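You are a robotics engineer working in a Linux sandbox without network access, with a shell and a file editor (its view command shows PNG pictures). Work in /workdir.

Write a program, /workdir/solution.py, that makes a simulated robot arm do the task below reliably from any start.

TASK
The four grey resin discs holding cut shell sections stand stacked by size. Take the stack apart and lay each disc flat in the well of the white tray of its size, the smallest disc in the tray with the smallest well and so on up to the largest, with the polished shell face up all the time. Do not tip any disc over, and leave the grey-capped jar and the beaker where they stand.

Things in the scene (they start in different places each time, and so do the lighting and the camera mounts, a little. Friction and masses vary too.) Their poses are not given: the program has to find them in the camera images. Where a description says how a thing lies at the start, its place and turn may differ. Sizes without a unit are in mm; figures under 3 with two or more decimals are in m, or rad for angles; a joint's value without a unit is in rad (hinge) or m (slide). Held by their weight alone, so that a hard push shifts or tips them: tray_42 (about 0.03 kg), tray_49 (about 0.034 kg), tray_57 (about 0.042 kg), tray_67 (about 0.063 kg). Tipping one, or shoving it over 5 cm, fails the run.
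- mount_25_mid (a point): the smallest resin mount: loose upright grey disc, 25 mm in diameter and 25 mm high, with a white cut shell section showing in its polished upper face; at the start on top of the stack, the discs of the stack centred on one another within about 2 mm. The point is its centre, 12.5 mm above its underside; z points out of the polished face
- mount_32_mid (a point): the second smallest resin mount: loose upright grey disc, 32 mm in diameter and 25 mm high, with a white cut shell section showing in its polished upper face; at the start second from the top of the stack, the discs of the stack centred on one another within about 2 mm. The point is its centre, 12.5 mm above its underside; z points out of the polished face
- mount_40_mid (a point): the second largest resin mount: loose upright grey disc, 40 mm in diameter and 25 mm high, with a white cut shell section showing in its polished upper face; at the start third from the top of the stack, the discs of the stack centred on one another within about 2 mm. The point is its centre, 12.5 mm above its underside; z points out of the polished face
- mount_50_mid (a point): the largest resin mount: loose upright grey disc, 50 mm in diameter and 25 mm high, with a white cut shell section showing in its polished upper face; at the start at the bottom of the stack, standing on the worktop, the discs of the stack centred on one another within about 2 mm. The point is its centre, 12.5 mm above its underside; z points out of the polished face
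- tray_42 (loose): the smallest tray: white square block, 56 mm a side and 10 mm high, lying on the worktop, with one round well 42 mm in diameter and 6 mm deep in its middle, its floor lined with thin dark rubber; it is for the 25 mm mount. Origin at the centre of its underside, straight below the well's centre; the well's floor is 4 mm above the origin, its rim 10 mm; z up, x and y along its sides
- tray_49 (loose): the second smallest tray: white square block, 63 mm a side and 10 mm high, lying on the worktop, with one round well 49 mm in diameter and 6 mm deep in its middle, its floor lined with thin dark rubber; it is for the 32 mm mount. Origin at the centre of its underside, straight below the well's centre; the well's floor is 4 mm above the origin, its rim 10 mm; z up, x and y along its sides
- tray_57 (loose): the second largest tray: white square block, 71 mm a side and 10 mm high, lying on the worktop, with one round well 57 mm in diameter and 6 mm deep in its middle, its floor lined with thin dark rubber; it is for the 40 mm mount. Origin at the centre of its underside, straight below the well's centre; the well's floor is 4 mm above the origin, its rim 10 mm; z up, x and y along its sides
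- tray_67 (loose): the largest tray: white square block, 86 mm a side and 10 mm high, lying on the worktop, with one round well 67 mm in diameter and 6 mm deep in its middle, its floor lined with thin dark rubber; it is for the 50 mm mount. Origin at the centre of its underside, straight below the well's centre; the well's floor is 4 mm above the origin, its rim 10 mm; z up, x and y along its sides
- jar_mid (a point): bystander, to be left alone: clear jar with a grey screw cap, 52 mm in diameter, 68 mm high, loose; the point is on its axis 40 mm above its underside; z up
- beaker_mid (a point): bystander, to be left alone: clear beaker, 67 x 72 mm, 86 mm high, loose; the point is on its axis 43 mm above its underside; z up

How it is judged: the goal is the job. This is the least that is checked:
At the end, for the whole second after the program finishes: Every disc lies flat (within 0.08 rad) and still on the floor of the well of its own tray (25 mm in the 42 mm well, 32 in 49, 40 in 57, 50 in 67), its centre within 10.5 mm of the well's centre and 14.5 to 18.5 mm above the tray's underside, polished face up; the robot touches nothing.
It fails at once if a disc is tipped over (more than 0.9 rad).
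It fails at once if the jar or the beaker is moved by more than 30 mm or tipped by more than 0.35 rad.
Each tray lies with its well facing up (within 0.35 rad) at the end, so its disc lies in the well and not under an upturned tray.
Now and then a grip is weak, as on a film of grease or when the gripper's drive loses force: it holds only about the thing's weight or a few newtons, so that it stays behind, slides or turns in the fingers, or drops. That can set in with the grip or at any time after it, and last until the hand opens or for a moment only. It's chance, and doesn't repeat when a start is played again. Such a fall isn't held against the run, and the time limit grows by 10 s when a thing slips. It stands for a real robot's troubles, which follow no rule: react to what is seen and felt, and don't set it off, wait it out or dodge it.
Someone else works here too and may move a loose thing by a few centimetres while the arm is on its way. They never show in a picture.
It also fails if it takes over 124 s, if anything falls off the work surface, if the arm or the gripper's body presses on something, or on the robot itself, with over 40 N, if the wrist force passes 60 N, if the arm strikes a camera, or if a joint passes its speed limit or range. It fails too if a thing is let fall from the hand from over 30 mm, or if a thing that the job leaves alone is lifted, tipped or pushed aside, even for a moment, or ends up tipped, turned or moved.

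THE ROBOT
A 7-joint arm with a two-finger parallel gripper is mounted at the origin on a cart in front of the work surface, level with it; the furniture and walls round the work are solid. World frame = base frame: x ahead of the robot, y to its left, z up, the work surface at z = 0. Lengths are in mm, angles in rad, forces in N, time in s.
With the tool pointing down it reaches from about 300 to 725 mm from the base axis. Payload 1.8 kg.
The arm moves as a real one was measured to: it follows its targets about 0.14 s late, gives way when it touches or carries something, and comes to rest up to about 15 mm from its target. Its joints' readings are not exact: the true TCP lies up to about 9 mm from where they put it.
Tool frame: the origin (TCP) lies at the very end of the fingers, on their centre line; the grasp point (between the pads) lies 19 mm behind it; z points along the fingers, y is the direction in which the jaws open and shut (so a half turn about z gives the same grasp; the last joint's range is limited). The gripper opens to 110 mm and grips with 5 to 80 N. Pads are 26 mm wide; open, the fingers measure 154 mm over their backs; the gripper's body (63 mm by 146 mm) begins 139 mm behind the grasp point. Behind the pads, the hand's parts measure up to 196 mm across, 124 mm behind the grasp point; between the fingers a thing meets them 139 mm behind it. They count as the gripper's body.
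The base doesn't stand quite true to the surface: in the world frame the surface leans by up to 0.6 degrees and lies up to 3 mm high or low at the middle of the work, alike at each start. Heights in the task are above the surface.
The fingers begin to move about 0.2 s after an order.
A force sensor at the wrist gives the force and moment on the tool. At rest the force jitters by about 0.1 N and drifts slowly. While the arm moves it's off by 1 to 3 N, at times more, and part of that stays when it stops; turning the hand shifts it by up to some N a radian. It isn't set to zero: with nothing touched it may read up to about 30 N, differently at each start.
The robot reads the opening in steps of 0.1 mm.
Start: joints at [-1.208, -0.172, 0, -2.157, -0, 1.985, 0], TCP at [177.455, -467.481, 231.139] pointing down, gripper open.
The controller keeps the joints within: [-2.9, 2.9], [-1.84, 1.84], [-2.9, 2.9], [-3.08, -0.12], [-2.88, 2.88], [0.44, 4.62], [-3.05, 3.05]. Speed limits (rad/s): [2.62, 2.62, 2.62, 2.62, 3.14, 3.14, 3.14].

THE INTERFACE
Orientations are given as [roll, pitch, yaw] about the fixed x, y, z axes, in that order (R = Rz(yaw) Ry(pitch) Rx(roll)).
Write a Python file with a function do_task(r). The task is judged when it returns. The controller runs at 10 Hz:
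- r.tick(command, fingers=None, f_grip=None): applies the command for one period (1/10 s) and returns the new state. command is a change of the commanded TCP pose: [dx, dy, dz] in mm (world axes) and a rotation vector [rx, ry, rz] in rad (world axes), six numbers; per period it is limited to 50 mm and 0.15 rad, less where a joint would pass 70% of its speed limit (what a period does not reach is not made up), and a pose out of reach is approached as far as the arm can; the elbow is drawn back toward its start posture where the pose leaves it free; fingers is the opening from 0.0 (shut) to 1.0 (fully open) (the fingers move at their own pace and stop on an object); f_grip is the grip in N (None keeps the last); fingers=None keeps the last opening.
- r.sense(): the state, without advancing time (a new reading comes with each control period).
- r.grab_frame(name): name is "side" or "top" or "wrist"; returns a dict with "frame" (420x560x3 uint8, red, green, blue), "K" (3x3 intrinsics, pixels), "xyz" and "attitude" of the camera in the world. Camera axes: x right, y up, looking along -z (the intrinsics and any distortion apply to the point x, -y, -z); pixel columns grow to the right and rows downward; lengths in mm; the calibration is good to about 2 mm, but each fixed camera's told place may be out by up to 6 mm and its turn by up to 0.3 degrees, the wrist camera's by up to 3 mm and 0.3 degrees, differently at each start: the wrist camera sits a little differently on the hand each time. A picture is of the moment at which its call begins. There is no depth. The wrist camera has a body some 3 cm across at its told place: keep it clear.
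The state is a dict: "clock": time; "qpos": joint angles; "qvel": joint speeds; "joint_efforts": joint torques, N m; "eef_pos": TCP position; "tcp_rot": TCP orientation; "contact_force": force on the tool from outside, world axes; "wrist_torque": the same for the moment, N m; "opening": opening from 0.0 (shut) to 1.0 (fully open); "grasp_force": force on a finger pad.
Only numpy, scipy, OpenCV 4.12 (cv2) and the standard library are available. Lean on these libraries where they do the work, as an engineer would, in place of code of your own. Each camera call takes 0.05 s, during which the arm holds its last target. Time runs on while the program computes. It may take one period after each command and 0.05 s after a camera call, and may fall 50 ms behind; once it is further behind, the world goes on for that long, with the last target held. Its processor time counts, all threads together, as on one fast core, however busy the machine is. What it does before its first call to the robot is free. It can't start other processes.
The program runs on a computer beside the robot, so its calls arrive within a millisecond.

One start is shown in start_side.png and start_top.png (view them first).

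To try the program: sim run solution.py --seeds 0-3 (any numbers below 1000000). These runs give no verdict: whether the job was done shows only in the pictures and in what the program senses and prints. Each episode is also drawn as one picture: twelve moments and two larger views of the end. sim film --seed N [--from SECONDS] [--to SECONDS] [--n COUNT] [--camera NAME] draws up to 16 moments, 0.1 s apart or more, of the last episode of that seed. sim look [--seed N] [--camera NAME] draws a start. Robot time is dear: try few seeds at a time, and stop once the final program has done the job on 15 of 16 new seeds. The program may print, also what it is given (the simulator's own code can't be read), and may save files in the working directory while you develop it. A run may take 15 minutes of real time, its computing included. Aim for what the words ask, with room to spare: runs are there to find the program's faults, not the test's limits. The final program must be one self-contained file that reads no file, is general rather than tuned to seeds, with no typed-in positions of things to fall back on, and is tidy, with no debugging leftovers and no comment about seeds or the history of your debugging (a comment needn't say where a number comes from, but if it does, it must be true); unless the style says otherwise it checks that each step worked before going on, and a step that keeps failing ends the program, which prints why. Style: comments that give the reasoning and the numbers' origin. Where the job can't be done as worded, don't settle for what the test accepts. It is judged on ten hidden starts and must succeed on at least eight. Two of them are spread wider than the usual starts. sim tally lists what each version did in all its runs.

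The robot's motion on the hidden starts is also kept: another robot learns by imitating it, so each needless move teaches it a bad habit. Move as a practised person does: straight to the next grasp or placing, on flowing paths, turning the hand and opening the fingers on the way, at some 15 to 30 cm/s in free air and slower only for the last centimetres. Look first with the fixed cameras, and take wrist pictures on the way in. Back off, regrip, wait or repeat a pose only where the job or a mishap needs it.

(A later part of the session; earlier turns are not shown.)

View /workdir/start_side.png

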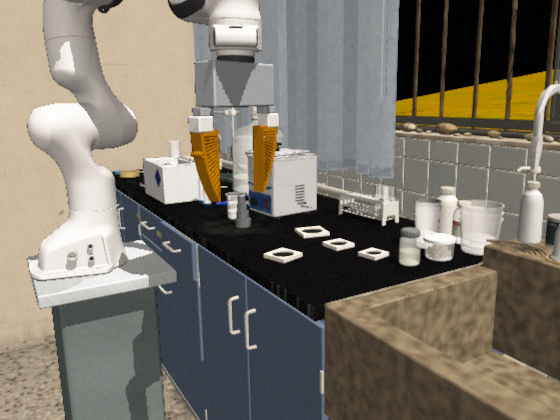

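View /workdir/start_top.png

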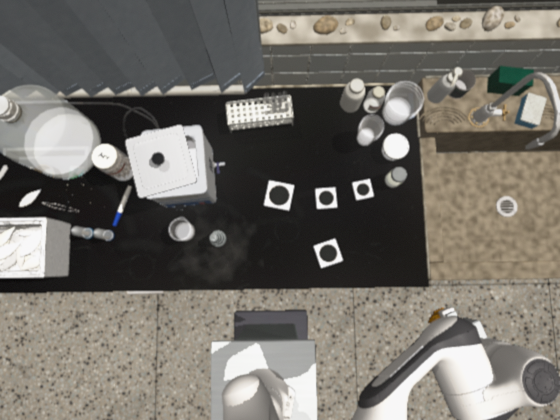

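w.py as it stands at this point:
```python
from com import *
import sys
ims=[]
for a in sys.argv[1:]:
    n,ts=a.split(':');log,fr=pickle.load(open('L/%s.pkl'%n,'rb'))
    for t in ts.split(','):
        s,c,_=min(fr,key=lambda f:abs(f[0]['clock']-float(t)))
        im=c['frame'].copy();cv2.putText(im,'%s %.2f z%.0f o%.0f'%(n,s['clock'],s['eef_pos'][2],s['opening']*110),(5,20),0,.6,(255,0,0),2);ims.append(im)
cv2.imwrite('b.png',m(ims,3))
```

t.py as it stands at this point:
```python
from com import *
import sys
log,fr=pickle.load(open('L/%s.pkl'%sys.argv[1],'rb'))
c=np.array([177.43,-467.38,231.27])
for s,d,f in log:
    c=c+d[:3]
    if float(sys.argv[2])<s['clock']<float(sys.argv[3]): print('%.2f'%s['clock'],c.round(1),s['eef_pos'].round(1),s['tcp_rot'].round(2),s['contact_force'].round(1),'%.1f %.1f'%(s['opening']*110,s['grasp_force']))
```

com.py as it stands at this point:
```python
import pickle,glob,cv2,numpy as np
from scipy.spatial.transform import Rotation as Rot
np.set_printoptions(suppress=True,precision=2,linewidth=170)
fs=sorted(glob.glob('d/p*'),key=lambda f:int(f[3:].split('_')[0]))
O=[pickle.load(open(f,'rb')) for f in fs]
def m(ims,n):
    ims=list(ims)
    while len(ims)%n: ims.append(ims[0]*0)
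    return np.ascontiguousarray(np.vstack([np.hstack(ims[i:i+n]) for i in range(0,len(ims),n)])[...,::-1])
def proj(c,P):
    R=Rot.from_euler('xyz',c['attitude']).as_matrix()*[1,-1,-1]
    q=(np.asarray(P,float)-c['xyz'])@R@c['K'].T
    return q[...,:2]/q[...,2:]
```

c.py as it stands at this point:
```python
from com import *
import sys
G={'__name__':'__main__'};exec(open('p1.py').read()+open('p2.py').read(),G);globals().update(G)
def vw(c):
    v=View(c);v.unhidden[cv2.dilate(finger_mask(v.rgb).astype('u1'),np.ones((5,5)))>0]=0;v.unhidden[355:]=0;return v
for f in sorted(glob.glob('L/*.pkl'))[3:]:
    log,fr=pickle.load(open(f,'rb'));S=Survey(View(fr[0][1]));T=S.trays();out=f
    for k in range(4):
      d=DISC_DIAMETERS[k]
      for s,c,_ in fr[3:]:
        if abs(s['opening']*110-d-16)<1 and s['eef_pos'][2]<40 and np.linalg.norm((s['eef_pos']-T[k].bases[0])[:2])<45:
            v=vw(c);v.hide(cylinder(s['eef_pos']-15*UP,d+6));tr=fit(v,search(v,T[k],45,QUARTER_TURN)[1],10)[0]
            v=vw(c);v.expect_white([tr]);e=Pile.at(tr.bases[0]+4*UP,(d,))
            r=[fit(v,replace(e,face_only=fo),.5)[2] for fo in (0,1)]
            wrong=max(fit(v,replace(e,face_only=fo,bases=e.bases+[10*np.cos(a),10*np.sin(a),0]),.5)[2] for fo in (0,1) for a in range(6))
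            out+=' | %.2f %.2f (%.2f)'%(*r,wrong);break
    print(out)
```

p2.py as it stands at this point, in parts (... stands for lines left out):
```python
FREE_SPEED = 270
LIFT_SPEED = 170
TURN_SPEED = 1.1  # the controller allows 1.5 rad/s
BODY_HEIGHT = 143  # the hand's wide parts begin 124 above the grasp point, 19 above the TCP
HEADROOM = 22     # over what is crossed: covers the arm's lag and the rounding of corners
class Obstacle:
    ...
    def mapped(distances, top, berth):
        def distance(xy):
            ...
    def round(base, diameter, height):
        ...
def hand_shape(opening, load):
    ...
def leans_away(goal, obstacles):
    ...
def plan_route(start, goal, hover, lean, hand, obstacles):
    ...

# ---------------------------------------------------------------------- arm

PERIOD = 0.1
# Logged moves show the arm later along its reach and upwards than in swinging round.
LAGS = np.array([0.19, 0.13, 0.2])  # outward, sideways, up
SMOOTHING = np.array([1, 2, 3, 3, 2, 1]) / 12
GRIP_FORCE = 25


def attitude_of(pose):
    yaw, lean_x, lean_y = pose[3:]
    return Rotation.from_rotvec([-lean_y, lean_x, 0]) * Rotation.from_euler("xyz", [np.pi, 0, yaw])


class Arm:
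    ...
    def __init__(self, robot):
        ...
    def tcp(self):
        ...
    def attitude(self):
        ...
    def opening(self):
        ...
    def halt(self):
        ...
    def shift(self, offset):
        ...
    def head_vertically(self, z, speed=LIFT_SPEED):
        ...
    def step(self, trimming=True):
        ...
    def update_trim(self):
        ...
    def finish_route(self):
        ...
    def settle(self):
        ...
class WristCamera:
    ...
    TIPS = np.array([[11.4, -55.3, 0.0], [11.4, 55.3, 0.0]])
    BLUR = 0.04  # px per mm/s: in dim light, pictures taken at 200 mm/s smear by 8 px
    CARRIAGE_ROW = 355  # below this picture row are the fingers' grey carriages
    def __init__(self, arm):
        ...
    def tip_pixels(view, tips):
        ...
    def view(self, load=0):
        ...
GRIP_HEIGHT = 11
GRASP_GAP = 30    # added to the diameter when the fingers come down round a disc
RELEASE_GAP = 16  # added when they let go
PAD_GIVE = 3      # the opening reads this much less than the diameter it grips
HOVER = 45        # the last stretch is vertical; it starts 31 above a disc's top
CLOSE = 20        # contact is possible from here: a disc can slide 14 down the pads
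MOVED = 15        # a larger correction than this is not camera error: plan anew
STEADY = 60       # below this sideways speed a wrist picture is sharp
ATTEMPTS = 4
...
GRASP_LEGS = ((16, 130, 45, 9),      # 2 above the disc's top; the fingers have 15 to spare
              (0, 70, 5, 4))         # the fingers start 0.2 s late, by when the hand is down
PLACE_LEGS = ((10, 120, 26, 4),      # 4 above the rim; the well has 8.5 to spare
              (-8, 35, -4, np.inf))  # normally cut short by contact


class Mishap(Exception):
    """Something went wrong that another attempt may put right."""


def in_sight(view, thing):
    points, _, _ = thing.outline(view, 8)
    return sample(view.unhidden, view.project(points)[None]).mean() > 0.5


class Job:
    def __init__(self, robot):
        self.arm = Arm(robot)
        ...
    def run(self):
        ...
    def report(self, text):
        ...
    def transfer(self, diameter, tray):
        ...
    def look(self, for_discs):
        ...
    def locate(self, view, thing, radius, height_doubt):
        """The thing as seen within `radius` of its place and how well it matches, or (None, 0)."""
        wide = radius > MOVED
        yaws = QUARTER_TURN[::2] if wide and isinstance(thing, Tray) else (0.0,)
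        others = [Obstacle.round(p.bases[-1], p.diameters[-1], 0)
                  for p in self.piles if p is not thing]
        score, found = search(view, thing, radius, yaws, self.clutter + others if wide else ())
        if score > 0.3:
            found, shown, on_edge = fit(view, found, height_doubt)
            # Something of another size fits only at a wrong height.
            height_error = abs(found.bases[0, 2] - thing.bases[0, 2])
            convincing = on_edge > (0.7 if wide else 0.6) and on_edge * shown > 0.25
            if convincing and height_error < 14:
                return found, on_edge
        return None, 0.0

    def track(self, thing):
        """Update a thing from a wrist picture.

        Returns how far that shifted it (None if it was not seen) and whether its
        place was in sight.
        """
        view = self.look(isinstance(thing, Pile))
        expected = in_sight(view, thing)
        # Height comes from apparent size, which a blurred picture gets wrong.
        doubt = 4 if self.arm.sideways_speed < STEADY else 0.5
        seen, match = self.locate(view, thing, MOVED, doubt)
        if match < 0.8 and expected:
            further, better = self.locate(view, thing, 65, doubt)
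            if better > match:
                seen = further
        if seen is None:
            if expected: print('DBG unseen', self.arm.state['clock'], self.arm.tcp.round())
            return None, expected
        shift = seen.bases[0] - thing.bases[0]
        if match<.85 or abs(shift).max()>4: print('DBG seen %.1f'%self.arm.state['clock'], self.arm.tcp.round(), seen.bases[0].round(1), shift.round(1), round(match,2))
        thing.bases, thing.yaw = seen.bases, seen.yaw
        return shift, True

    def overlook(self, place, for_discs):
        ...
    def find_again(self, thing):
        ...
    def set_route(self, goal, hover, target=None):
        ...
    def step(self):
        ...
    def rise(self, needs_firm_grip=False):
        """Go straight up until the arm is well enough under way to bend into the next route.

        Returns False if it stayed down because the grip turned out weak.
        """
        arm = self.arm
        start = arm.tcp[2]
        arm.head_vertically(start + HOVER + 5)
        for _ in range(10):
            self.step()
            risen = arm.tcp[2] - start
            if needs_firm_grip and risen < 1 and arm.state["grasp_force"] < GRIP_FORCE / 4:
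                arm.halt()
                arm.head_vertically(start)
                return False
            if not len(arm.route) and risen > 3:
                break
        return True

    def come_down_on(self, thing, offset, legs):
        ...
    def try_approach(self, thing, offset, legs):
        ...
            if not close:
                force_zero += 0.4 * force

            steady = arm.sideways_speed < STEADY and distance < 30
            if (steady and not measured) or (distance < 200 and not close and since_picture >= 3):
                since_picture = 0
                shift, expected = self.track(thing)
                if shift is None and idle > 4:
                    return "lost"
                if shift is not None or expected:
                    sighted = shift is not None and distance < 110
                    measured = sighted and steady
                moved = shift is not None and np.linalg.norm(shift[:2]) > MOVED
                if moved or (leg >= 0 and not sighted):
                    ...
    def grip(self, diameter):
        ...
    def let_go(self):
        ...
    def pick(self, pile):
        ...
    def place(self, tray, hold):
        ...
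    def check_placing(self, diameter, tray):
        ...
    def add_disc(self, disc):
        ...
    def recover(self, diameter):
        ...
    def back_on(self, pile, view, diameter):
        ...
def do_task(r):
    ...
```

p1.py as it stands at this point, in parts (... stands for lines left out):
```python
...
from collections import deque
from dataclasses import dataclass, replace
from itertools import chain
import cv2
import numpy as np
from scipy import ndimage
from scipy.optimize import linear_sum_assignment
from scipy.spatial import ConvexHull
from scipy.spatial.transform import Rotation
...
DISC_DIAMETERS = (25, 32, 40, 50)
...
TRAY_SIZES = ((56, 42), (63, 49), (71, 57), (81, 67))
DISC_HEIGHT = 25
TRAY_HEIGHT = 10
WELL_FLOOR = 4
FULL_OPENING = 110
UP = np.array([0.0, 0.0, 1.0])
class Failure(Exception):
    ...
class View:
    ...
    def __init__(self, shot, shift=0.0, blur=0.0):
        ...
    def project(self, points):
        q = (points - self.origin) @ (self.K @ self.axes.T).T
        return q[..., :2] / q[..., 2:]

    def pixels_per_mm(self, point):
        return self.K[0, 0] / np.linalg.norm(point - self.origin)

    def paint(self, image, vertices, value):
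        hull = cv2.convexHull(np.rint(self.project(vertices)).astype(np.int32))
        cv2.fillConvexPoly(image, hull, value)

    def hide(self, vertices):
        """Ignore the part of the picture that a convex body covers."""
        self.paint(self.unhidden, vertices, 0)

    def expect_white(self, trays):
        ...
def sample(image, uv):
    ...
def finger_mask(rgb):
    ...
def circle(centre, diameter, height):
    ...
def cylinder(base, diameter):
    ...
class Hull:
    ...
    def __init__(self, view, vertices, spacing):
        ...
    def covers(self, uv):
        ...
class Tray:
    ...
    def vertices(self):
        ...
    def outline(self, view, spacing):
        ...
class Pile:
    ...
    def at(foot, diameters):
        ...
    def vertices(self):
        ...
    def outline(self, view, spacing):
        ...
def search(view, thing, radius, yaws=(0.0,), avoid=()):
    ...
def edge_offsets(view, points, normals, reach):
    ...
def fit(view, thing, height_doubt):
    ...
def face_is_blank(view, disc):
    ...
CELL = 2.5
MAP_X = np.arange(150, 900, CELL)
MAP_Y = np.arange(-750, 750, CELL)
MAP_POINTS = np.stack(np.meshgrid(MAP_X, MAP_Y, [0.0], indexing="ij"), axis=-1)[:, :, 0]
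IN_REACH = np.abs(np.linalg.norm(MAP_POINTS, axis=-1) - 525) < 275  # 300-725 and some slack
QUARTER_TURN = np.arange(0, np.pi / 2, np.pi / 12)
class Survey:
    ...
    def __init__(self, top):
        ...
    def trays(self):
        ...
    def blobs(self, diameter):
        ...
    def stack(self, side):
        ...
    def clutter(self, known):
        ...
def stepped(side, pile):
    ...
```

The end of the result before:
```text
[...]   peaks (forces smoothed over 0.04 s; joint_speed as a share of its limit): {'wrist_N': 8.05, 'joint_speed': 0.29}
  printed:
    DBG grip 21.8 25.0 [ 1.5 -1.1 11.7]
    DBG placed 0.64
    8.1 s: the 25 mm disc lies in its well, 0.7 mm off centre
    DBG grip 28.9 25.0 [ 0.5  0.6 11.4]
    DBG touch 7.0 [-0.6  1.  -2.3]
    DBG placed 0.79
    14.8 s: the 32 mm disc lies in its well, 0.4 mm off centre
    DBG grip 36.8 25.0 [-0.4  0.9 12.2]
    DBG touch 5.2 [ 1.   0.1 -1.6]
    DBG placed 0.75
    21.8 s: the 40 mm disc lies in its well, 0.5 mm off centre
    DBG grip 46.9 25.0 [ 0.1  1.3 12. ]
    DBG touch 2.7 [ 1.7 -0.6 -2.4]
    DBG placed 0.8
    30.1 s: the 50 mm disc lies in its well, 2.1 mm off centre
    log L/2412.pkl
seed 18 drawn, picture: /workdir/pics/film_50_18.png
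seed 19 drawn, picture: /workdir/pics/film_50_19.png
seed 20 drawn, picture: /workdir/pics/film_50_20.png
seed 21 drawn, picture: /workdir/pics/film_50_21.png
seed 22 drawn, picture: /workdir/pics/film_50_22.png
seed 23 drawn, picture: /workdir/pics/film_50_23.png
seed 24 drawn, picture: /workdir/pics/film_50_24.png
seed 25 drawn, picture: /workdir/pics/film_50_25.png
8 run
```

```bash
cd /workdir; python3 w.py 2398:5.6,6.2,7.3 2360:4.5,5.5,6.3; python3 t.py 2360 3.5 7.5 | cut -d']' -f2,5 | tr '\n' ';'
cat > pl.py <<'E'
from com import *
import sys
ims=[]
for n in sys.argv[1:]:
    log,fr=pickle.load(open('L/%s.pkl'%n,'rb'));t=np.array([l[0]['clock'] for l in log]);p=np.array([l[0]['eef_pos'] for l in log])
    v=np.r_[0,np.linalg.norm(np.diff(p,axis=0),axis=1)/np.diff(t)];im=np.full((340,1900,3),255,'u1')
    for y in (0,100,200,300): cv2.line(im,(0,330-y),(1500,330-y),(220,220,220))
    for a,c in ((v,(255,0,0)),(p[:,2],(0,0,255)),([l[0]['opening']*110 for l in log],(0,160,0)),([250+40*l[0]['tcp_rot'][2] for l in log],(150,150,0))):
        cv2.polylines(im,[np.c_[t*45,330-np.array(a)].astype('i4')],False,c)
    cv2.polylines(im,[np.c_[1650-p[:,1]*.5,370-p[:,0]*.5].astype('i4')],False,(0,0,0));ims.append(im)
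cv2.imwrite('a.png',m(ims,1))
E
python3 pl.py 2355 2357 2409 2412; sim film --seed 18 --from 6 --to 11.5 --n 12 --camera side
```

View /workdir/a.png

View /workdir/b.png

```text
 [632.9 -94.8 117.9] 55.0 0.0; [633.7 -95.9 112.6] 55.0 0.0; [635.5 -94.3 103.2] 55.0 0.0; [636.4 -93.4  98.2] 55.0 0.0; [637.  -94.1  94.5] 55.0 0.0; [637.1 -95.8  92.3] 55.0 0.0; [637.  -97.6  91.5] 55.0 0.0; [637.2 -98.2  91.2] 29.1 0.0; [637.6 -98.   91. ] 21.8 25.0; [637.9 -97.8  91. ] 20.6 26.6; [637.9 -97.2  90.7] 22.4 7.7; [638.  -96.4  90.7] 22.4 7.6; [638.8 -95.7  93. ] 22.4 7.6; [638.5 -95.6  99.6] 22.4 7.6; [637.4 -96.  110.7] 22.4 7.6; [636.2 -97.  122.5] 22.4 7.6; [634.6 -99.2 131. ] 22.4 7.6; [ 627.9 -105.7  131.8] 22.4 7.6; [ 619.2 -111.8  123.3] 22.4 7.5; [ 606.3 -121.   108.4] 22.4 7.5; [ 582.1 -137.4   84.9] 22.4 7.5; [ 569.  -146.3   73.1] 22.4 7.5; [ 558.1 -153.2   62.4] 22.4 7.6; [ 547.2 -157.2   49. ] 22.4 7.6; [ 544.1 -156.6   43.8] 22.4 7.6; [ 542.  -155.6   39.7] 22.4 7.6; [ 541.8 -155.5   38.7] 22.4 7.6; [ 542.3 -156.    37.9] 22.4 7.6; [ 542.9 -156.7   35.8] 22.4 7.6; [ 543.2 -157.3   32.4] 22.4 7.6; [ 543.4 -157.5   28.6] 22.4 7.6; [ 543.4 -157.3   25.3] 22.4 7.6; [ 543.6 -156.9   22.8] 22.4 7.6; [ 543.8 -156.6   21. ] 22.4 7.6; [ 544.  -156.5   19.7] 22.4 7.6; [ 544.  -156.6   18.8] 22.4 7.6; [ 544.  -156.7   18.8] 22.4 7.6; [ 544.  -156.8   18.7] 37.5 0.0;picture: /workdir/pics/part_1_18.png
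```

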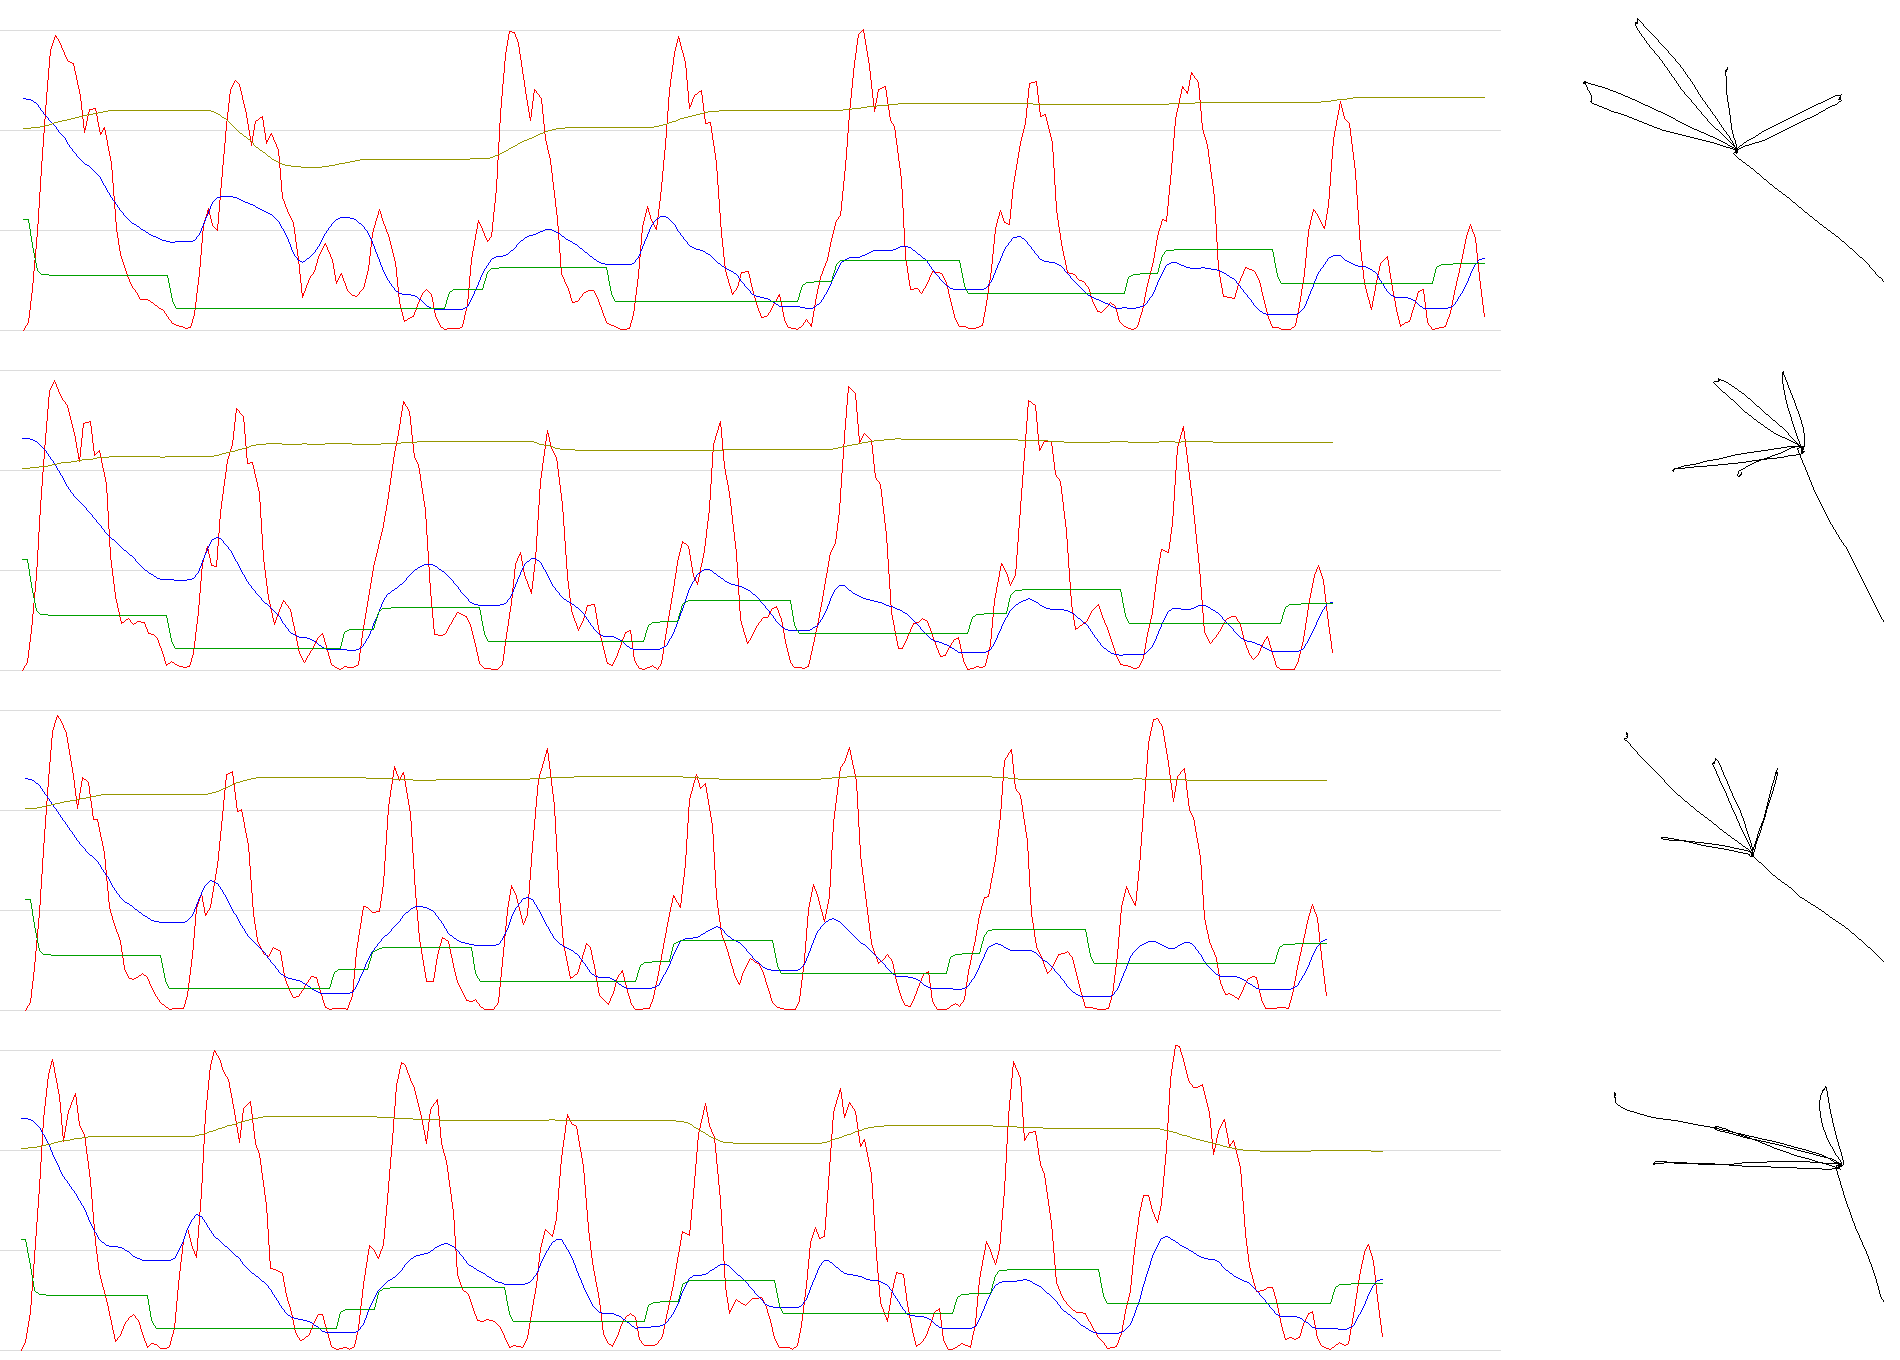

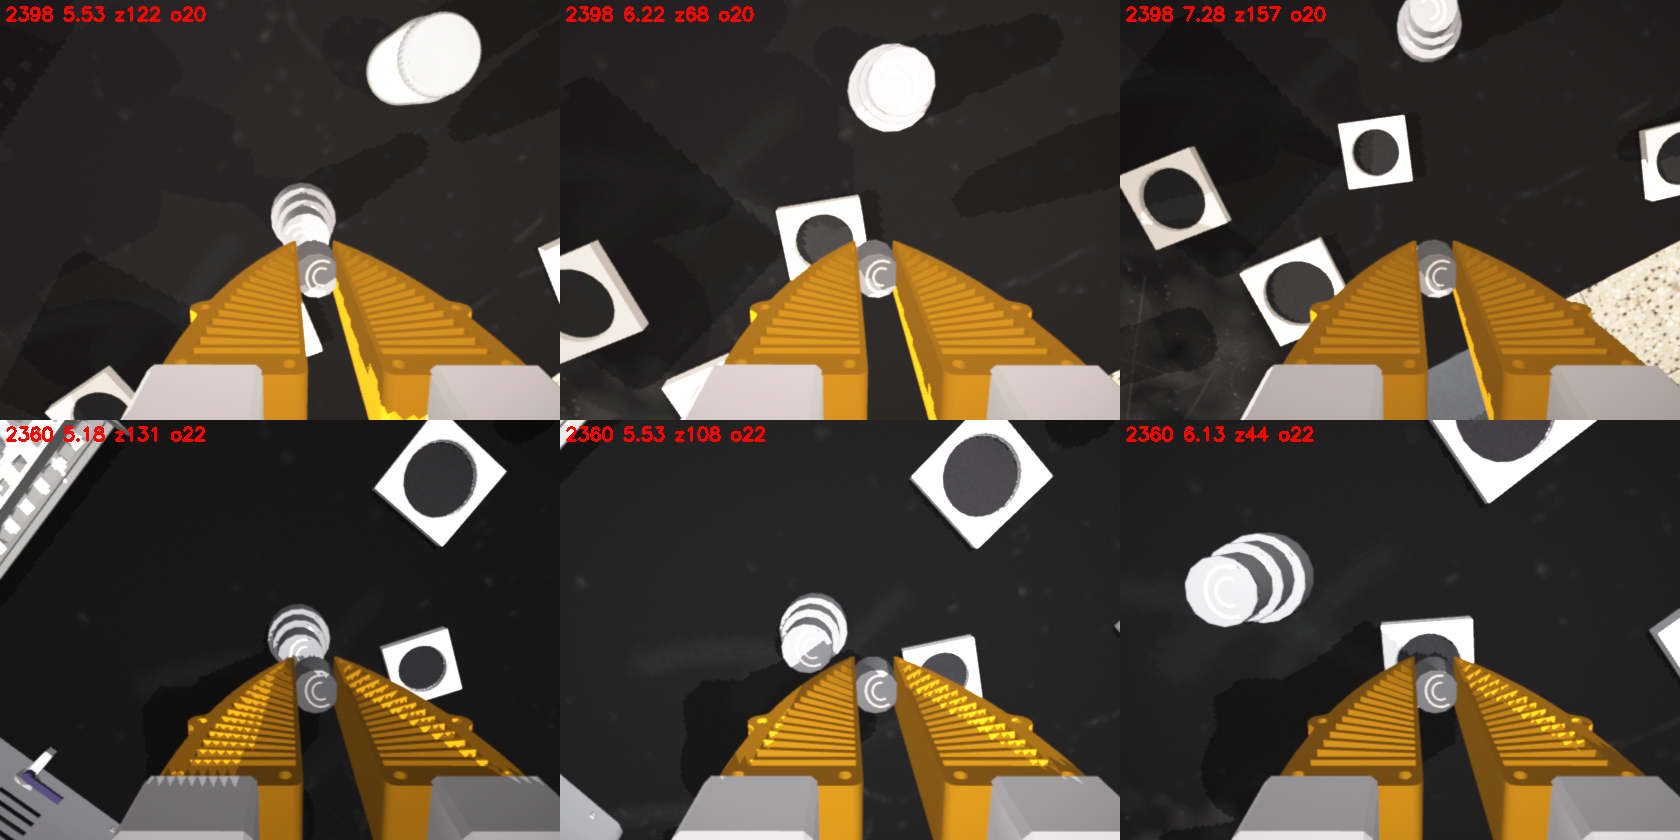

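```bash
cd /workdir; python3 - <<'E'
import re
s=open('p1.py').read()+open('p2.py').read()
s=''.join(l for l in s.splitlines(True) if 'DBG' not in l)
def rep(a,b):
    global s
    assert s.count(a)==1,(s.count(a),a);s=s.replace(a,b)
rep("[None]).mean() > 0.5","[None]).mean() > 0.3")
rep('''def in_sight(view, thing):
''','''def in_sight(view, thing):
    """Whether enough of a thing should show; the hand hides over half of a tray below it."""
''')
rep("on_edge * shown > 0.25","on_edge * shown > 0.2")
rep("        if match < 0.8 and expected:\n","        if match < 0.8 and (expected or self.arm.sideways_speed < STEADY):\n")
rep("if shift is None and idle > 4:","if shift is None and idle > (5 if steady else 12):")
rep("GRIP_FORCE / 4","GRIP_FORCE / 2")
rep('''    def paint(self, image, vertices, value):
''','''    def paint(self, image, vertices, value):
        if ((vertices - self.origin) @ self.axes[:, 2]).min() < 10:  # not in front of the lens
            return
''')
rep("GRIP_FORCE = 25\n","GRIP_FORCE = 25  # ample for discs that weigh under 1 N\n")
open('solution.py','w').write(s)
E
awk 'length>100{print FILENAME": "FNR}' solution.py; sed -n '/^# -* routes/,$p' solution.py
cat > c.py <<'E'
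from com import *
import solution as S
class R:
    def __init__(s,st,c): s.st=st;s.c=c
    def sense(s): return s.st
    def grab_frame(s,n): return s.c
A=[]
for f in sorted(glob.glob('L/*.pkl')):
    log,fr=pickle.load(open(f,'rb'));A.append(S.WristCamera(S.Arm(R(*fr[2][:2]))).correction)
A=np.unique(np.round(A,1),axis=0);print(A.T,A.mean(0))
E
python3 c.py
```

```text
solution.py: 169
solution.py: 1002
# ------------------------------------------------------------------- routes

FREE_SPEED = 270
LIFT_SPEED = 170
TURN_SPEED = 1.1  # the controller allows 1.5 rad/s
BODY_HEIGHT = 143  # the hand's wide parts begin 124 above the grasp point, 19 above the TCP
HEADROOM = 22     # over what is crossed: covers the arm's lag and the rounding of corners


@dataclass
class Obstacle:
    distance: callable  # from points (..., 2) to its footprint
    top: float
    berth: float        # closer than this, the hand goes over it

    @staticmethod
    def mapped(distances, top, berth):
        def distance(xy):
            cells = np.moveaxis((xy - [MAP_X[0], MAP_Y[0]]) / CELL, -1, 0)
            return ndimage.map_coordinates(distances, cells, order=0, mode="nearest")
        return Obstacle(distance, top, berth)

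    @staticmethod
    def round(base, diameter, height):
        return Obstacle(lambda xy: np.linalg.norm(xy - base[:2], axis=-1) - diameter / 2,
                        base[2] + height, 15)


def hand_shape(opening, load):
    """The hand as upright cylinders: x, y (at yaw 0), radius, underside above the TCP."""
    half = opening / 2
    parts = [(77, 16, 22, 200), (0, 0, 32, BODY_HEIGHT)]  # camera, middle of the body
    for side in (1, -1):
        parts += [(0, side * (half + 9), 15, 0),    # pad: 26 wide, at most 22 thick
                  (0, side * (half + 25), 17, 50),  # the finger thickens upwards
                  (0, side * max(45, half + 15), 38, BODY_HEIGHT)]  # end of the body
    if load:
        parts.append((0, 0, load / 2, -GRIP_HEIGHT))
    return np.array(parts, float).T


def leans_away(goal, obstacles):
    """Ways to lean the hand (sideways mm per mm of height) from a tall thing beside the goal.

    Only a tray pushed right up to the water bath needs it. A disc set down on its
    edge at these angles drops at most 6 mm on to its underside.
    """
    tallest = max(obstacles, key=lambda obstacle: obstacle.top)
    ring = circle(goal, 40, 0)[:, :2]
    if tallest.top < goal[2] + BODY_HEIGHT or tallest.distance(ring).min() > 40:
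        return [np.zeros(2)]
    away = tallest.distance(ring) @ (ring - goal[:2])
    return [angle * away / np.linalg.norm(away) for angle in (0, 0.12, 0.24)]


def plan_route(start, goal, hover, lean, hand, obstacles):
    """The cost and the waypoints of a way from the pose `start` to `hover` above `goal`.

    A pose is x, y, z, yaw and the lean in x and y; a waypoint is a pose and a speed.
    A disc can be held at any yaw, so the final yaw and a sideways bow of the path
    are chosen to keep the hand clear of things with little travel and turning.
    """
    x, y, radius, underside = hand
    s = np.linspace(0, 1, 21)
    chord = goal[:2] - start[:2]
    across = np.array([-chord[1], chord[0]])
    bows = np.array([0, 0.1, -0.1, 0.25, -0.25])
    paths = start[:2] + s[:, None] * chord + (bows[:, None] * 4 * s * (1 - s))[..., None] * across
    bearing = np.arctan2(goal[1], goal[0])  # the yaw that puts the last joint mid-range
    ends = bearing + np.linspace(-2.6, 2.6, 27)  # that joint stops at 3.05
    yaws = start[3] + (ends[:, None] - start[3]) * s
    leans = start[4:] + s[:, None] * (lean - start[4:])
    cos, sin = np.cos(yaws)[..., None], np.sin(yaws)[..., None]
    # Axes: final yaw, bow, place along the path, part of the hand, x and y.
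    parts = (paths[:, :, None] + leans[:, None] * underside[:, None]
             + np.stack([cos * x - sin * y, sin * x + cos * y], axis=-1)[:, None])

    straight = start[2] + s * (goal[2] + hover - start[2])
    heights = np.zeros(parts.shape[:3]) + straight
    crowding = np.zeros(parts.shape[:2])
    for obstacle in obstacles:
        gap = obstacle.distance(parts) - radius
        berth = obstacle.berth
        if obstacle.top > BODY_HEIGHT:
            # Fingers that have to work beside a tall thing may come and go that close to it.
            tight = np.clip(gap[:, :, [0, -1]].min(axis=2, keepdims=True) - 2, 0, berth)
            berth = np.where(underside < BODY_HEIGHT, tight, berth)
        over = np.where(gap < berth, obstacle.top + HEADROOM - underside, 0)
        heights = np.maximum(heights, over.max(axis=3))
        # At the goal there is no going over. Places are known to about 14 mm, so
        # a gap under 30 is unwelcome and one under 14 is a risk.
        last = gap[:, :, -1, goal[2] + underside < obstacle.top]
        crowding += (0.3 * np.maximum(30 - last, 0) ** 2
                     + 3 * np.maximum(14 - last, 0) ** 2).sum(axis=2)
    # All costs are in mm of travel. The tool points down from 300 to 725 from the base.
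    beyond_reach = np.maximum(np.abs(np.linalg.norm(paths, axis=-1) - 520) - 205, 0).max(axis=1)
    cost = (np.linalg.norm(np.diff(paths, axis=1), axis=-1).sum(axis=1) + 5 * beyond_reach
            + 0.7 * (heights - straight).max(axis=2) + crowding + 2000 * np.linalg.norm(lean)
            + (30 * (ends - start[3]) ** 2 + 25 * (ends - bearing) ** 2)[:, None])
    i, j = np.unravel_index(cost.argmin(), cost.shape)

    # One arch over everything, like a string pulled tight, not a hop over each thing.
    profile = np.c_[s, heights[i, j]]
    corners = np.sort(ConvexHull(np.vstack([profile, [[0, -1e3], [1, -1e3]]])).vertices)[:-2]
    z = np.interp(s, *profile[corners].T)
    route = np.c_[paths[j], z, yaws[i], leans, np.full(len(s), FREE_SPEED)]
    route[0, -1] = LIFT_SPEED
    return cost[i, j], np.vstack([route, [*(goal + hover * UP), ends[i], *lean, LIFT_SPEED]])


# ---------------------------------------------------------------------- arm

PERIOD = 0.1
# Logged moves show the arm later along its reach and upwards than in swinging round.
LAGS = np.array([0.19, 0.13, 0.2])  # outward, sideways, up
SMOOTHING = np.array([1, 2, 3, 3, 2, 1]) / 12
GRIP_FORCE = 25  # ample for discs that weigh under 1 N


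def attitude_of(pose):
    yaw, lean_x, lean_y = pose[3:]
    return Rotation.from_rotvec([-lean_y, lean_x, 0]) * Rotation.from_euler("xyz", [np.pi, 0, yaw])


class Arm:
    """Follows routes smoothly.

    A lead point runs along the route; its running mean is the reference, which
    rounds corners and ramps speeds. Friction leaves the arm some mm off its
    command, so a PI trim acts on the difference between where the arm is and
    where a frictionless one would be.
    """

    def __init__(self, robot):
        self.robot = robot
        self.state = robot.sense()
        self.reference = np.r_[self.tcp, self.state["tcp_rot"][2], 0, 0]
        self.sent = (self.tcp, attitude_of(self.reference))
        self.integral = np.zeros(3)
        self.trim = np.zeros(3)
        self.sideways_speed = 0.0
        self.fingers = FULL_OPENING
        self.halt()

    @property
    def tcp(self):
        return np.array(self.state["eef_pos"])

    @property
    def attitude(self):
        return Rotation.from_euler("xyz", self.state["tcp_rot"])

    @property
    def opening(self):
        return self.state["opening"] * FULL_OPENING

    def halt(self):
        """Give up the route, and go no lower than the arm is now."""
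        self.reference[2] = max(self.reference[2], self.tcp[2])
        self.route = np.empty((0, 7))
        self.lead = self.reference.copy()
        self.trail = deque([self.lead.copy()] * len(SMOOTHING), len(SMOOTHING))
        self.past = deque([np.r_[self.state["clock"], self.reference[:3]]], 6)

    def shift(self, offset):
        self.lead[:3] += offset
        self.route[:, :3] += offset

    def head_vertically(self, z, speed=LIFT_SPEED):
        self.route = np.array([[*self.lead[:2], z, *self.lead[3:], speed]], float)

    def step(self, trimming=True):
        """Run one control period."""
        time = PERIOD
        while len(self.route):
            way = self.route[0, :-1] - self.lead
            needed = max(np.linalg.norm(way[:3]) / self.route[0, -1],
                         np.linalg.norm(way[3:] * [1, 3, 3]) / TURN_SPEED)  # lean a third as fast
            if needed > time:
                self.lead += way * time / needed
                break
            self.lead += way
            time -= needed
            self.route = self.route[1:]
        self.trail.append(self.lead.copy())
        self.reference = SMOOTHING @ np.array(self.trail)

        position, attitude = self.reference[:3] + self.trim, attitude_of(self.reference)
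        command = np.r_[position - self.sent[0], (attitude * self.sent[1].inv()).as_rotvec()]
        before, then = self.tcp, self.state["clock"]
        self.state = self.robot.tick(command, self.fingers / FULL_OPENING, GRIP_FORCE)
        self.sideways_speed = np.linalg.norm((self.tcp - before)[:2]) / (self.state["clock"] - then)
        self.sent = (position, attitude)
        self.past.append(np.r_[self.state["clock"], self.reference[:3]])
        if trimming:
            self.update_trim()

    def update_trim(self):
        axes = Rotation.from_euler("z", np.arctan2(self.tcp[1], self.tcp[0])).as_matrix()
        past = np.array(self.past)
        due = [np.interp(past[-1, 0] - lag, past[:, 0], path)
               for lag, path in zip(LAGS, (past[:, 1:] @ axes).T)]
        error = axes @ due - self.tcp
        # At speed the error is mostly a wrong guess of the lag: trust it less.
        pace = (past[-1, 1:] - past[-2, 1:]) / PERIOD
        error /= 1 + np.r_[[np.linalg.norm(pace[:2])] * 2, abs(pace[2])] / 60
        self.integral = np.clip(self.integral + 0.22 * error, -20, 20)
        self.trim = self.integral + 0.6 * error

    def finish_route(self):
        while len(self.route):
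            self.step()

    def settle(self):
        for _ in SMOOTHING:
            self.step()


class WristCamera:
    """The wrist camera, its told place corrected by where it sees the fingertips."""

    # The open fingers' nearer tip corners in the tool frame, as this method
    # finds them on average over many mountings of the camera.
    TIPS = np.array([[11.4, -55.3, 0.0], [11.4, 55.3, 0.0]])
    BLUR = 0.04  # px per mm/s: in dim light, pictures taken at 200 mm/s smear by 8 px
    CARRIAGE_ROW = 355  # below this picture row are the fingers' grey carriages

    def __init__(self, arm):
        self.arm = arm
        self.correction = np.zeros(3)
        view = View(arm.robot.grab_frame("wrist"))
        to_tool = arm.attitude.inv()
        told = to_tool.apply(view.origin - arm.tcp)
        rays = to_tool.apply(np.c_[self.tip_pixels(view, to_tool.inv().apply(self.TIPS) + arm.tcp),
                                   [1, 1]] @ np.linalg.inv(view.K).T @ view.axes.T)
        rays /= rays[:, 2:]
        depth = (self.TIPS[1, 1] - self.TIPS[0, 1]) / (rays[1, 1] - rays[0, 1])
        correction = (self.TIPS - depth * rays).mean(axis=0) - told
        if np.linalg.norm(correction) < 7:  # more than 3 mm and 0.3 degrees can explain
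            self.correction = correction

    @staticmethod
    def tip_pixels(view, tips):
        zoom, pixels = 4, []
        for (u, v), inward in zip(np.rint(view.project(tips)).astype(int), (1, -1)):
            patch = view.rgb[v - 15:v + 45, u - 25:u + 25].astype(np.float32)
            mask = ndimage.binary_opening(finger_mask(cv2.resize(patch, None, fx=zoom, fy=zoom)))
            top = mask.any(axis=1).argmax()
            # The tip's inner edge runs about 40 px straight down from the corner.
            edge = mask[top + 4 * zoom:top + 35 * zoom]
            columns = np.arange(mask.shape[1])
            column = inward * np.where(edge, inward * columns, -len(columns)).max(axis=1).mean()
            pixels.append((np.array([column, top]) + 0.5) / zoom - 0.5 + [u - 25, v - 15])
        return np.array(pixels)

    def view(self, load=0):
        """A picture, with the fingers and a held disc of diameter `load` masked."""
        arm = self.arm
        view = View(arm.robot.grab_frame("wrist"), arm.attitude.apply(self.correction),
                    self.BLUR * arm.sideways_speed)
        view.unhidden[cv2.dilate(finger_mask(view.rgb).astype(np.uint8), np.ones((5, 5))) > 0] = 0
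        view.unhidden[self.CARRIAGE_ROW:] = 0
        if load:
            view.hide(cylinder(arm.tcp - GRIP_HEIGHT * UP, load + 6))
        return view


# ---------------------------------------------------------------------- job

# The fingertips stay this far above the disc's underside: clear of the disc
# below and of the tray's rim (6 above the well's floor), with 14 mm of the side
# and the centre of mass between the pads.
GRIP_HEIGHT = 11
GRASP_GAP = 30    # added to the diameter when the fingers come down round a disc
RELEASE_GAP = 16  # added when they let go
PAD_GIVE = 3      # the opening reads this much less than the diameter it grips
HOVER = 45        # the last stretch is vertical; it starts 31 above a disc's top
CLOSE = 20        # contact is possible from here: a disc can slide 14 down the pads
MOVED = 15        # a larger correction than this is not camera error: plan anew
STEADY = 60       # below this sideways speed a wrist picture is sharp
ATTEMPTS = 4

# The legs of a descent: the height above the goal to make for and the speed,
# then the height and the sideways error under which the next step may begin.
GRASP_LEGS = ((16, 130, 45, 9),      # 2 above the disc's top; the fingers have 15 to spare
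              (0, 70, 5, 4))         # the fingers start 0.2 s late, by when the hand is down
PLACE_LEGS = ((10, 120, 26, 4),      # 4 above the rim; the well has 8.5 to spare
              (-8, 35, -4, np.inf))  # normally cut short by contact


class Mishap(Exception):
    """Something went wrong that another attempt may put right."""


def in_sight(view, thing):
    """Whether enough of a thing should show; the hand hides over half of a tray below it."""
    points, _, _ = thing.outline(view, 8)
    return sample(view.unhidden, view.project(points)[None]).mean() > 0.3


class Job:
    def __init__(self, robot):
        self.arm = Arm(robot)
        survey = Survey(View(robot.grab_frame("top")))
        self.trays = survey.trays()
        stack = survey.stack(View(robot.grab_frame("side")))
        self.clutter = [Obstacle.mapped(*item) for item in survey.clutter([stack, *self.trays])]
        self.camera = WristCamera(self.arm)
        self.piles = [stack]  # all discs that are not in the hand
        self.load = 0         # diameter of the disc in the hand
        self.level = 0.0      # the worktop's height by the joint readings

    def run(self):
        for diameter, tray in zip(DISC_DIAMETERS, self.trays):
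            self.transfer(diameter, tray)
        self.arm.settle()

    def report(self, text):
        print(f"{self.arm.state['clock']:.1f} s: {text}")

    def transfer(self, diameter, tray):
        pile = self.piles[0]
        for _ in range(ATTEMPTS):
            try:
                hold = self.pick(pile)
                self.place(tray, hold)
                pile = self.check_placing(diameter, tray)
            except Mishap as mishap:
                self.report(mishap)
                pile = self.recover(diameter)
            # A disc 8.5 off centre meets the wall; any further and it rests on the rim.
            offset = np.linalg.norm((pile.bases[0] - tray.bases[0])[:2])
            if offset < 7:
                self.report(f"the {diameter} mm disc lies in its well, {offset:.1f} mm off centre")
                return
        raise Failure(f"the {diameter} mm disc is not in its tray after {ATTEMPTS} attempts")

    # Looking

    def look(self, for_discs):
        view = self.camera.view(self.load)
        if for_discs:
            view.expect_white(self.trays)
        return view

    def locate(self, view, thing, radius, height_doubt):
        """The thing as seen within `radius` of its place and how well it matches, or (None, 0)."""
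        wide = radius > MOVED
        yaws = QUARTER_TURN[::2] if wide and isinstance(thing, Tray) else (0.0,)
        others = [Obstacle.round(p.bases[-1], p.diameters[-1], 0)
                  for p in self.piles if p is not thing]
        score, found = search(view, thing, radius, yaws, self.clutter + others if wide else ())
        if score > 0.3:
            found, shown, on_edge = fit(view, found, height_doubt)
            # Something of another size fits only at a wrong height.
            height_error = abs(found.bases[0, 2] - thing.bases[0, 2])
            convincing = on_edge > (0.7 if wide else 0.6) and on_edge * shown > 0.2
            if convincing and height_error < 14:
                return found, on_edge
        return None, 0.0

    def track(self, thing):
        """Update a thing from a wrist picture.

        Returns how far that shifted it (None if it was not seen) and whether its
        place was in sight.
        """
        view = self.look(isinstance(thing, Pile))
        expected = in_sight(view, thing)
        # Height comes from apparent size, which a blurred picture gets wrong.
        doubt = 4 if self.arm.sideways_speed < STEADY else 0.5
        seen, match = self.locate(view, thing, MOVED, doubt)
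        if match < 0.8 and (expected or self.arm.sideways_speed < STEADY):
            further, better = self.locate(view, thing, 65, doubt)
            if better > match:
                seen = further
        if seen is None:
            return None, expected
        shift = seen.bases[0] - thing.bases[0]
        thing.bases, thing.yaw = seen.bases, seen.yaw
        return shift, True

    def overlook(self, place, for_discs):
        """Yield wrist pictures of the worktop round a place, from three spots in turn."""
        arm = self.arm
        outward = place[:2] / np.linalg.norm(place[:2])
        for back, aside in ((40, 0), (120, 0), (40, 100)):
            xy = place[:2] - back * outward + aside * np.array([outward[1], -outward[0]])
            self.set_route(np.r_[xy, self.level + 150], 0)
            arm.finish_route()
            arm.settle()
            yield self.look(for_discs)

    def find_again(self, thing):
        for view in self.overlook(thing.bases[0], isinstance(thing, Pile)):
            seen, _ = self.locate(view, thing, 100, 4)
            if seen is not None:
                thing.bases, thing.yaw = seen.bases, seen.yaw
                return
        raise Failure(f"the wrist camera cannot find the {type(thing).__name__.lower()}")

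    # Moving

    def set_route(self, goal, hover, target=None):
        obstacles = [replace(item, top=item.top + self.level) for item in self.clutter]
        obstacles += [Obstacle.round(t.bases[0], t.side * np.sqrt(2), TRAY_HEIGHT)
                      for t in self.trays if t is not target]
        for pile in self.piles:
            count = 1 if pile is target else len(pile.diameters)
            obstacles += [Obstacle.round(base, diameter, DISC_HEIGHT)
                          for base, diameter in zip(pile.bases[:count], pile.diameters)]
        hand = hand_shape(self.load or self.arm.fingers, self.load)
        leans = leans_away(goal, obstacles) if self.load else [np.zeros(2)]
        plans = [plan_route(self.arm.lead, goal, hover, lean, hand, obstacles) for lean in leans]
        self.arm.route = min(plans, key=lambda plan: plan[0])[1]

    def step(self):
        """One period of motion, minding the disc in the hand."""
        self.arm.step()
        if self.load and self.arm.opening < self.load - PAD_GIVE - 5:
            raise Mishap(f"the {self.load} mm disc slipped out of the fingers")

    def rise(self, needs_firm_grip=False):
        """Go straight up until the arm is well enough under way to bend into the next route.

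        Returns False if it stayed down because the grip turned out weak.
        """
        arm = self.arm
        start = arm.tcp[2]
        arm.head_vertically(start + HOVER + 5)
        for _ in range(10):
            self.step()
            risen = arm.tcp[2] - start
            if needs_firm_grip and risen < 1 and arm.state["grasp_force"] < GRIP_FORCE / 2:
                arm.halt()
                arm.head_vertically(start)
                return False
            if not len(arm.route) and risen > 3:
                break
        return True

    def come_down_on(self, thing, offset, legs):
        """Bring the TCP down to `offset` (in the hand's heading) from a thing's base."""
        for _ in range(ATTEMPTS):
            outcome = self.try_approach(thing, offset, legs)
            if outcome == "arrived":
                return
            if outcome == "blocked":
                self.report("the hand met something on its way down")
                self.rise()
            else:
                self.report("the target is not where it was")
                self.find_again(thing)
        raise Failure(f"the hand cannot get down to the {type(thing).__name__.lower()}")

    def try_approach(self, thing, offset, legs):
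        """Fly over a thing and descend, watching it; return "arrived", "blocked" or "lost"."""
        arm = self.arm
        self.set_route(thing.bases[0] + offset, HOVER, thing)
        leg = -1  # the descent has not begun
        sighted = measured = False  # seen from near by; seen in a sharp picture, too
        since_picture = idle = 0
        force_zero = arm.state["contact_force"][2]
        for _ in range(120):  # three times what the longest approach takes
            self.step()
            since_picture += 1
            idle = 0 if len(arm.route) else idle + 1
            goal = thing.bases[0] + Rotation.from_euler("z", arm.lead[3]).apply(offset)
            distance = np.linalg.norm((goal - arm.tcp)[:2])
            above = arm.tcp[2] - goal[2]
            close = leg >= 0 and above < CLOSE

            # In motion the force reads up to 3 N wrong, so a light touch is
            # believed only where the well's floor is due. The sensor's zero
            # wanders and is followed until contact becomes possible.
            force = arm.state["contact_force"][2] - force_zero
            if force > (9 if not close else 2.5 if self.load and above < 4 else 6):
                arm.halt()
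                return "arrived" if self.load and close else "blocked"
            if not close:
                force_zero += 0.4 * force

            steady = arm.sideways_speed < STEADY and distance < 30
            if (steady and not measured) or (distance < 200 and not close and since_picture >= 3):
                since_picture = 0
                shift, expected = self.track(thing)
                if shift is None and idle > (5 if steady else 12):
                    return "lost"
                if shift is not None or expected:
                    sighted = shift is not None and distance < 110
                    measured = sighted and steady
                moved = shift is not None and np.linalg.norm(shift[:2]) > MOVED
                if moved or (leg >= 0 and not sighted):
                    if leg >= 0:
                        arm.halt()
                    leg, measured = -1, False
                    self.set_route(thing.bases[0] + offset, HOVER, thing)
                elif shift is not None:
                    arm.shift(shift)
                    goal += shift

            if len(arm.route):
                continue
            if leg < 0:
                ready = sighted
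            else:
                lined_up = above < legs[leg][2] and distance < legs[leg][3]
                ready = measured and (lined_up or idle > 10)
            if ready:
                leg += 1
                if leg == len(legs):
                    return "arrived"
                arm.lead[:2] = goal[:2]
                arm.head_vertically(goal[2] + legs[leg][0], legs[leg][1])
        return "lost"

    # Steps of the job

    def grip(self, diameter):
        arm = self.arm
        arm.fingers = 0
        for _ in range(10):
            arm.step(trimming=arm.opening > diameter + 10)
            if arm.opening < diameter + 2 and arm.state["grasp_force"] > 0.5:
                break
        if abs(arm.opening - (diameter - PAD_GIVE)) > 5:
            raise Mishap(f"the fingers closed to {arm.opening:.0f} mm on the {diameter} mm disc")
        self.load = diameter

    def let_go(self):
        arm = self.arm
        arm.fingers = self.load + RELEASE_GAP
        for _ in range(10):
            arm.step(trimming=False)
            if arm.opening > self.load + 3:
                self.load = 0
                return
        raise Failure("the fingers do not open")

    def pick(self, pile):
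        """Take a pile's top disc; return the TCP's offset from its base, in the hand's heading."""
        arm, diameter = self.arm, pile.diameters[0]
        arm.fingers = diameter + GRASP_GAP
        self.come_down_on(pile, GRIP_HEIGHT * UP, GRASP_LEGS)
        if len(pile.diameters) > 1:
            self.level = pile.bases[-1, 2]
        base = pile.bases[0]
        pile.diameters, pile.bases = pile.diameters[1:], pile.bases[1:]
        self.piles = [p for p in self.piles if p.diameters]
        self.grip(diameter)
        # The jaws centre the disc between them, but not across their width.
        hold = Rotation.from_euler("z", -arm.lead[3]).apply(arm.tcp - base) * [1, 0, 1]
        if not self.rise(needs_firm_grip=True):
            self.report(f"the grip on the {diameter} mm disc is weak: gripping again")
            self.let_go()
            self.grip(diameter)
            self.rise()
        return hold

    def place(self, tray, hold):
        tray.bases[0, 2] = self.level
        self.come_down_on(tray, hold + WELL_FLOOR * UP, PLACE_LEGS)
        self.arm.halt()
        self.let_go()

    def check_placing(self, diameter, tray):
        """Rise off the disc and see where it lies."""
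        expected = Pile.at(np.r_[self.arm.tcp[:2], tray.bases[0, 2] + WELL_FLOOR], (diameter,))
        self.rise()
        view = self.look(for_discs=True)
        # The rim, glare and the hand's shadow take away up to half of an outline.
        fits = [fit(view, guess, 0.5) for guess in (expected, replace(expected, face_only=True))]
        disc, _, on_edge = max(fits, key=lambda result: result[2])
        if on_edge < 0.5:
            raise Mishap(f"the {diameter} mm disc is not seen where it was set down")
        return self.add_disc(disc)

    def add_disc(self, disc):
        self.piles.append(replace(disc, face_only=False))
        return self.piles[-1]

    def recover(self, diameter):
        """Get the hand clear after a mishap and find the disc; return the pile it tops."""
        arm = self.arm
        arm.halt()
        place = np.r_[arm.tcp[:2], self.level]
        below = next((p for p in self.piles if p.diameters[0] > diameter
                      and np.linalg.norm((p.bases[0] - place)[:2]) < 50), None)
        self.load = 0
        arm.fingers = diameter + GRASP_GAP
        support = self.level if below is None else below.bases[0, 2] + DISC_HEIGHT
        arm.head_vertically(max(arm.lead[2], support + GRIP_HEIGHT + HOVER))
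        arm.finish_route()
        arm.settle()  # time for the disc to come to rest, too
        view = self.look(for_discs=True)
        if below is not None and self.back_on(below, view, diameter):
            return below
        for view in chain([view], self.overlook(place, for_discs=True)):
            for pile in self.piles:
                view.hide(pile.vertices())
            guess = Pile.at(place + WELL_FLOOR * UP, (diameter,))
            disc = (self.locate(view, guess, 130, 3)[0]
                    or self.locate(view, replace(guess, face_only=True), 130, 3)[0])
            if disc is not None:
                if face_is_blank(view, disc):
                    raise Failure(f"the {diameter} mm disc fell on its polished face")
                return self.add_disc(disc)
        raise Failure(f"the {diameter} mm disc is not seen upright near where it was lost")

    def back_on(self, pile, view, diameter):
        """Put a disc back on the pile's record if the pile's outline fits better with it."""
        centred = Pile((diameter,), pile.bases[:1] + DISC_HEIGHT * UP)
        askew = search(view, replace(centred, face_only=True), 20)[1]
        fits = [fit(view, Pile((diameter, *pile.diameters), np.vstack([top.bases, pile.bases])), 0.5)
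                for top in (centred, askew)]
        whole, _, on_edge = max(fits, key=lambda result: result[2])
        if on_edge <= max(0.6, fit(view, pile, 0.5)[2]):
            return False
        pile.diameters, pile.bases = whole.diameters, whole.bases
        return True


def do_task(r):
    try:
        Job(r).run()
    except Failure as failure:
        print(f"Stopped: {failure}")
[[-3.1 -2.5 -2.2 -1.5 -1.2 -1.2 -1.1 -1.  -0.7 -0.5 -0.4 -0.4 -0.3 -0.1  0.   0.2  0.3  0.6  0.7  0.8  0.9  1.1  1.3  1.4  1.6  2. ]
 [ 2.5 -0.6  0.4 -0.3 -1.4  0.5 -1.4  0.1  2.9 -1.7 -0.7  0.2 -0.1  0.8  0.   0.9 -0.4 -0.5 -0.3  2.3  2.   2.1 -0.5 -0.4 -0.5 -1.1]
 [-1.  -1.4  1.3  0.4  2.4  1.4  2.1 -1.9  2.2  0.8  1.6  0.5 -0.2  0.3  0.   0.3 -1.5  0.7  1.1 -1.4 -0.  -2.5 -0.2  1.1 -0.8 -2. ]] [-0.2   0.18  0.13]
```

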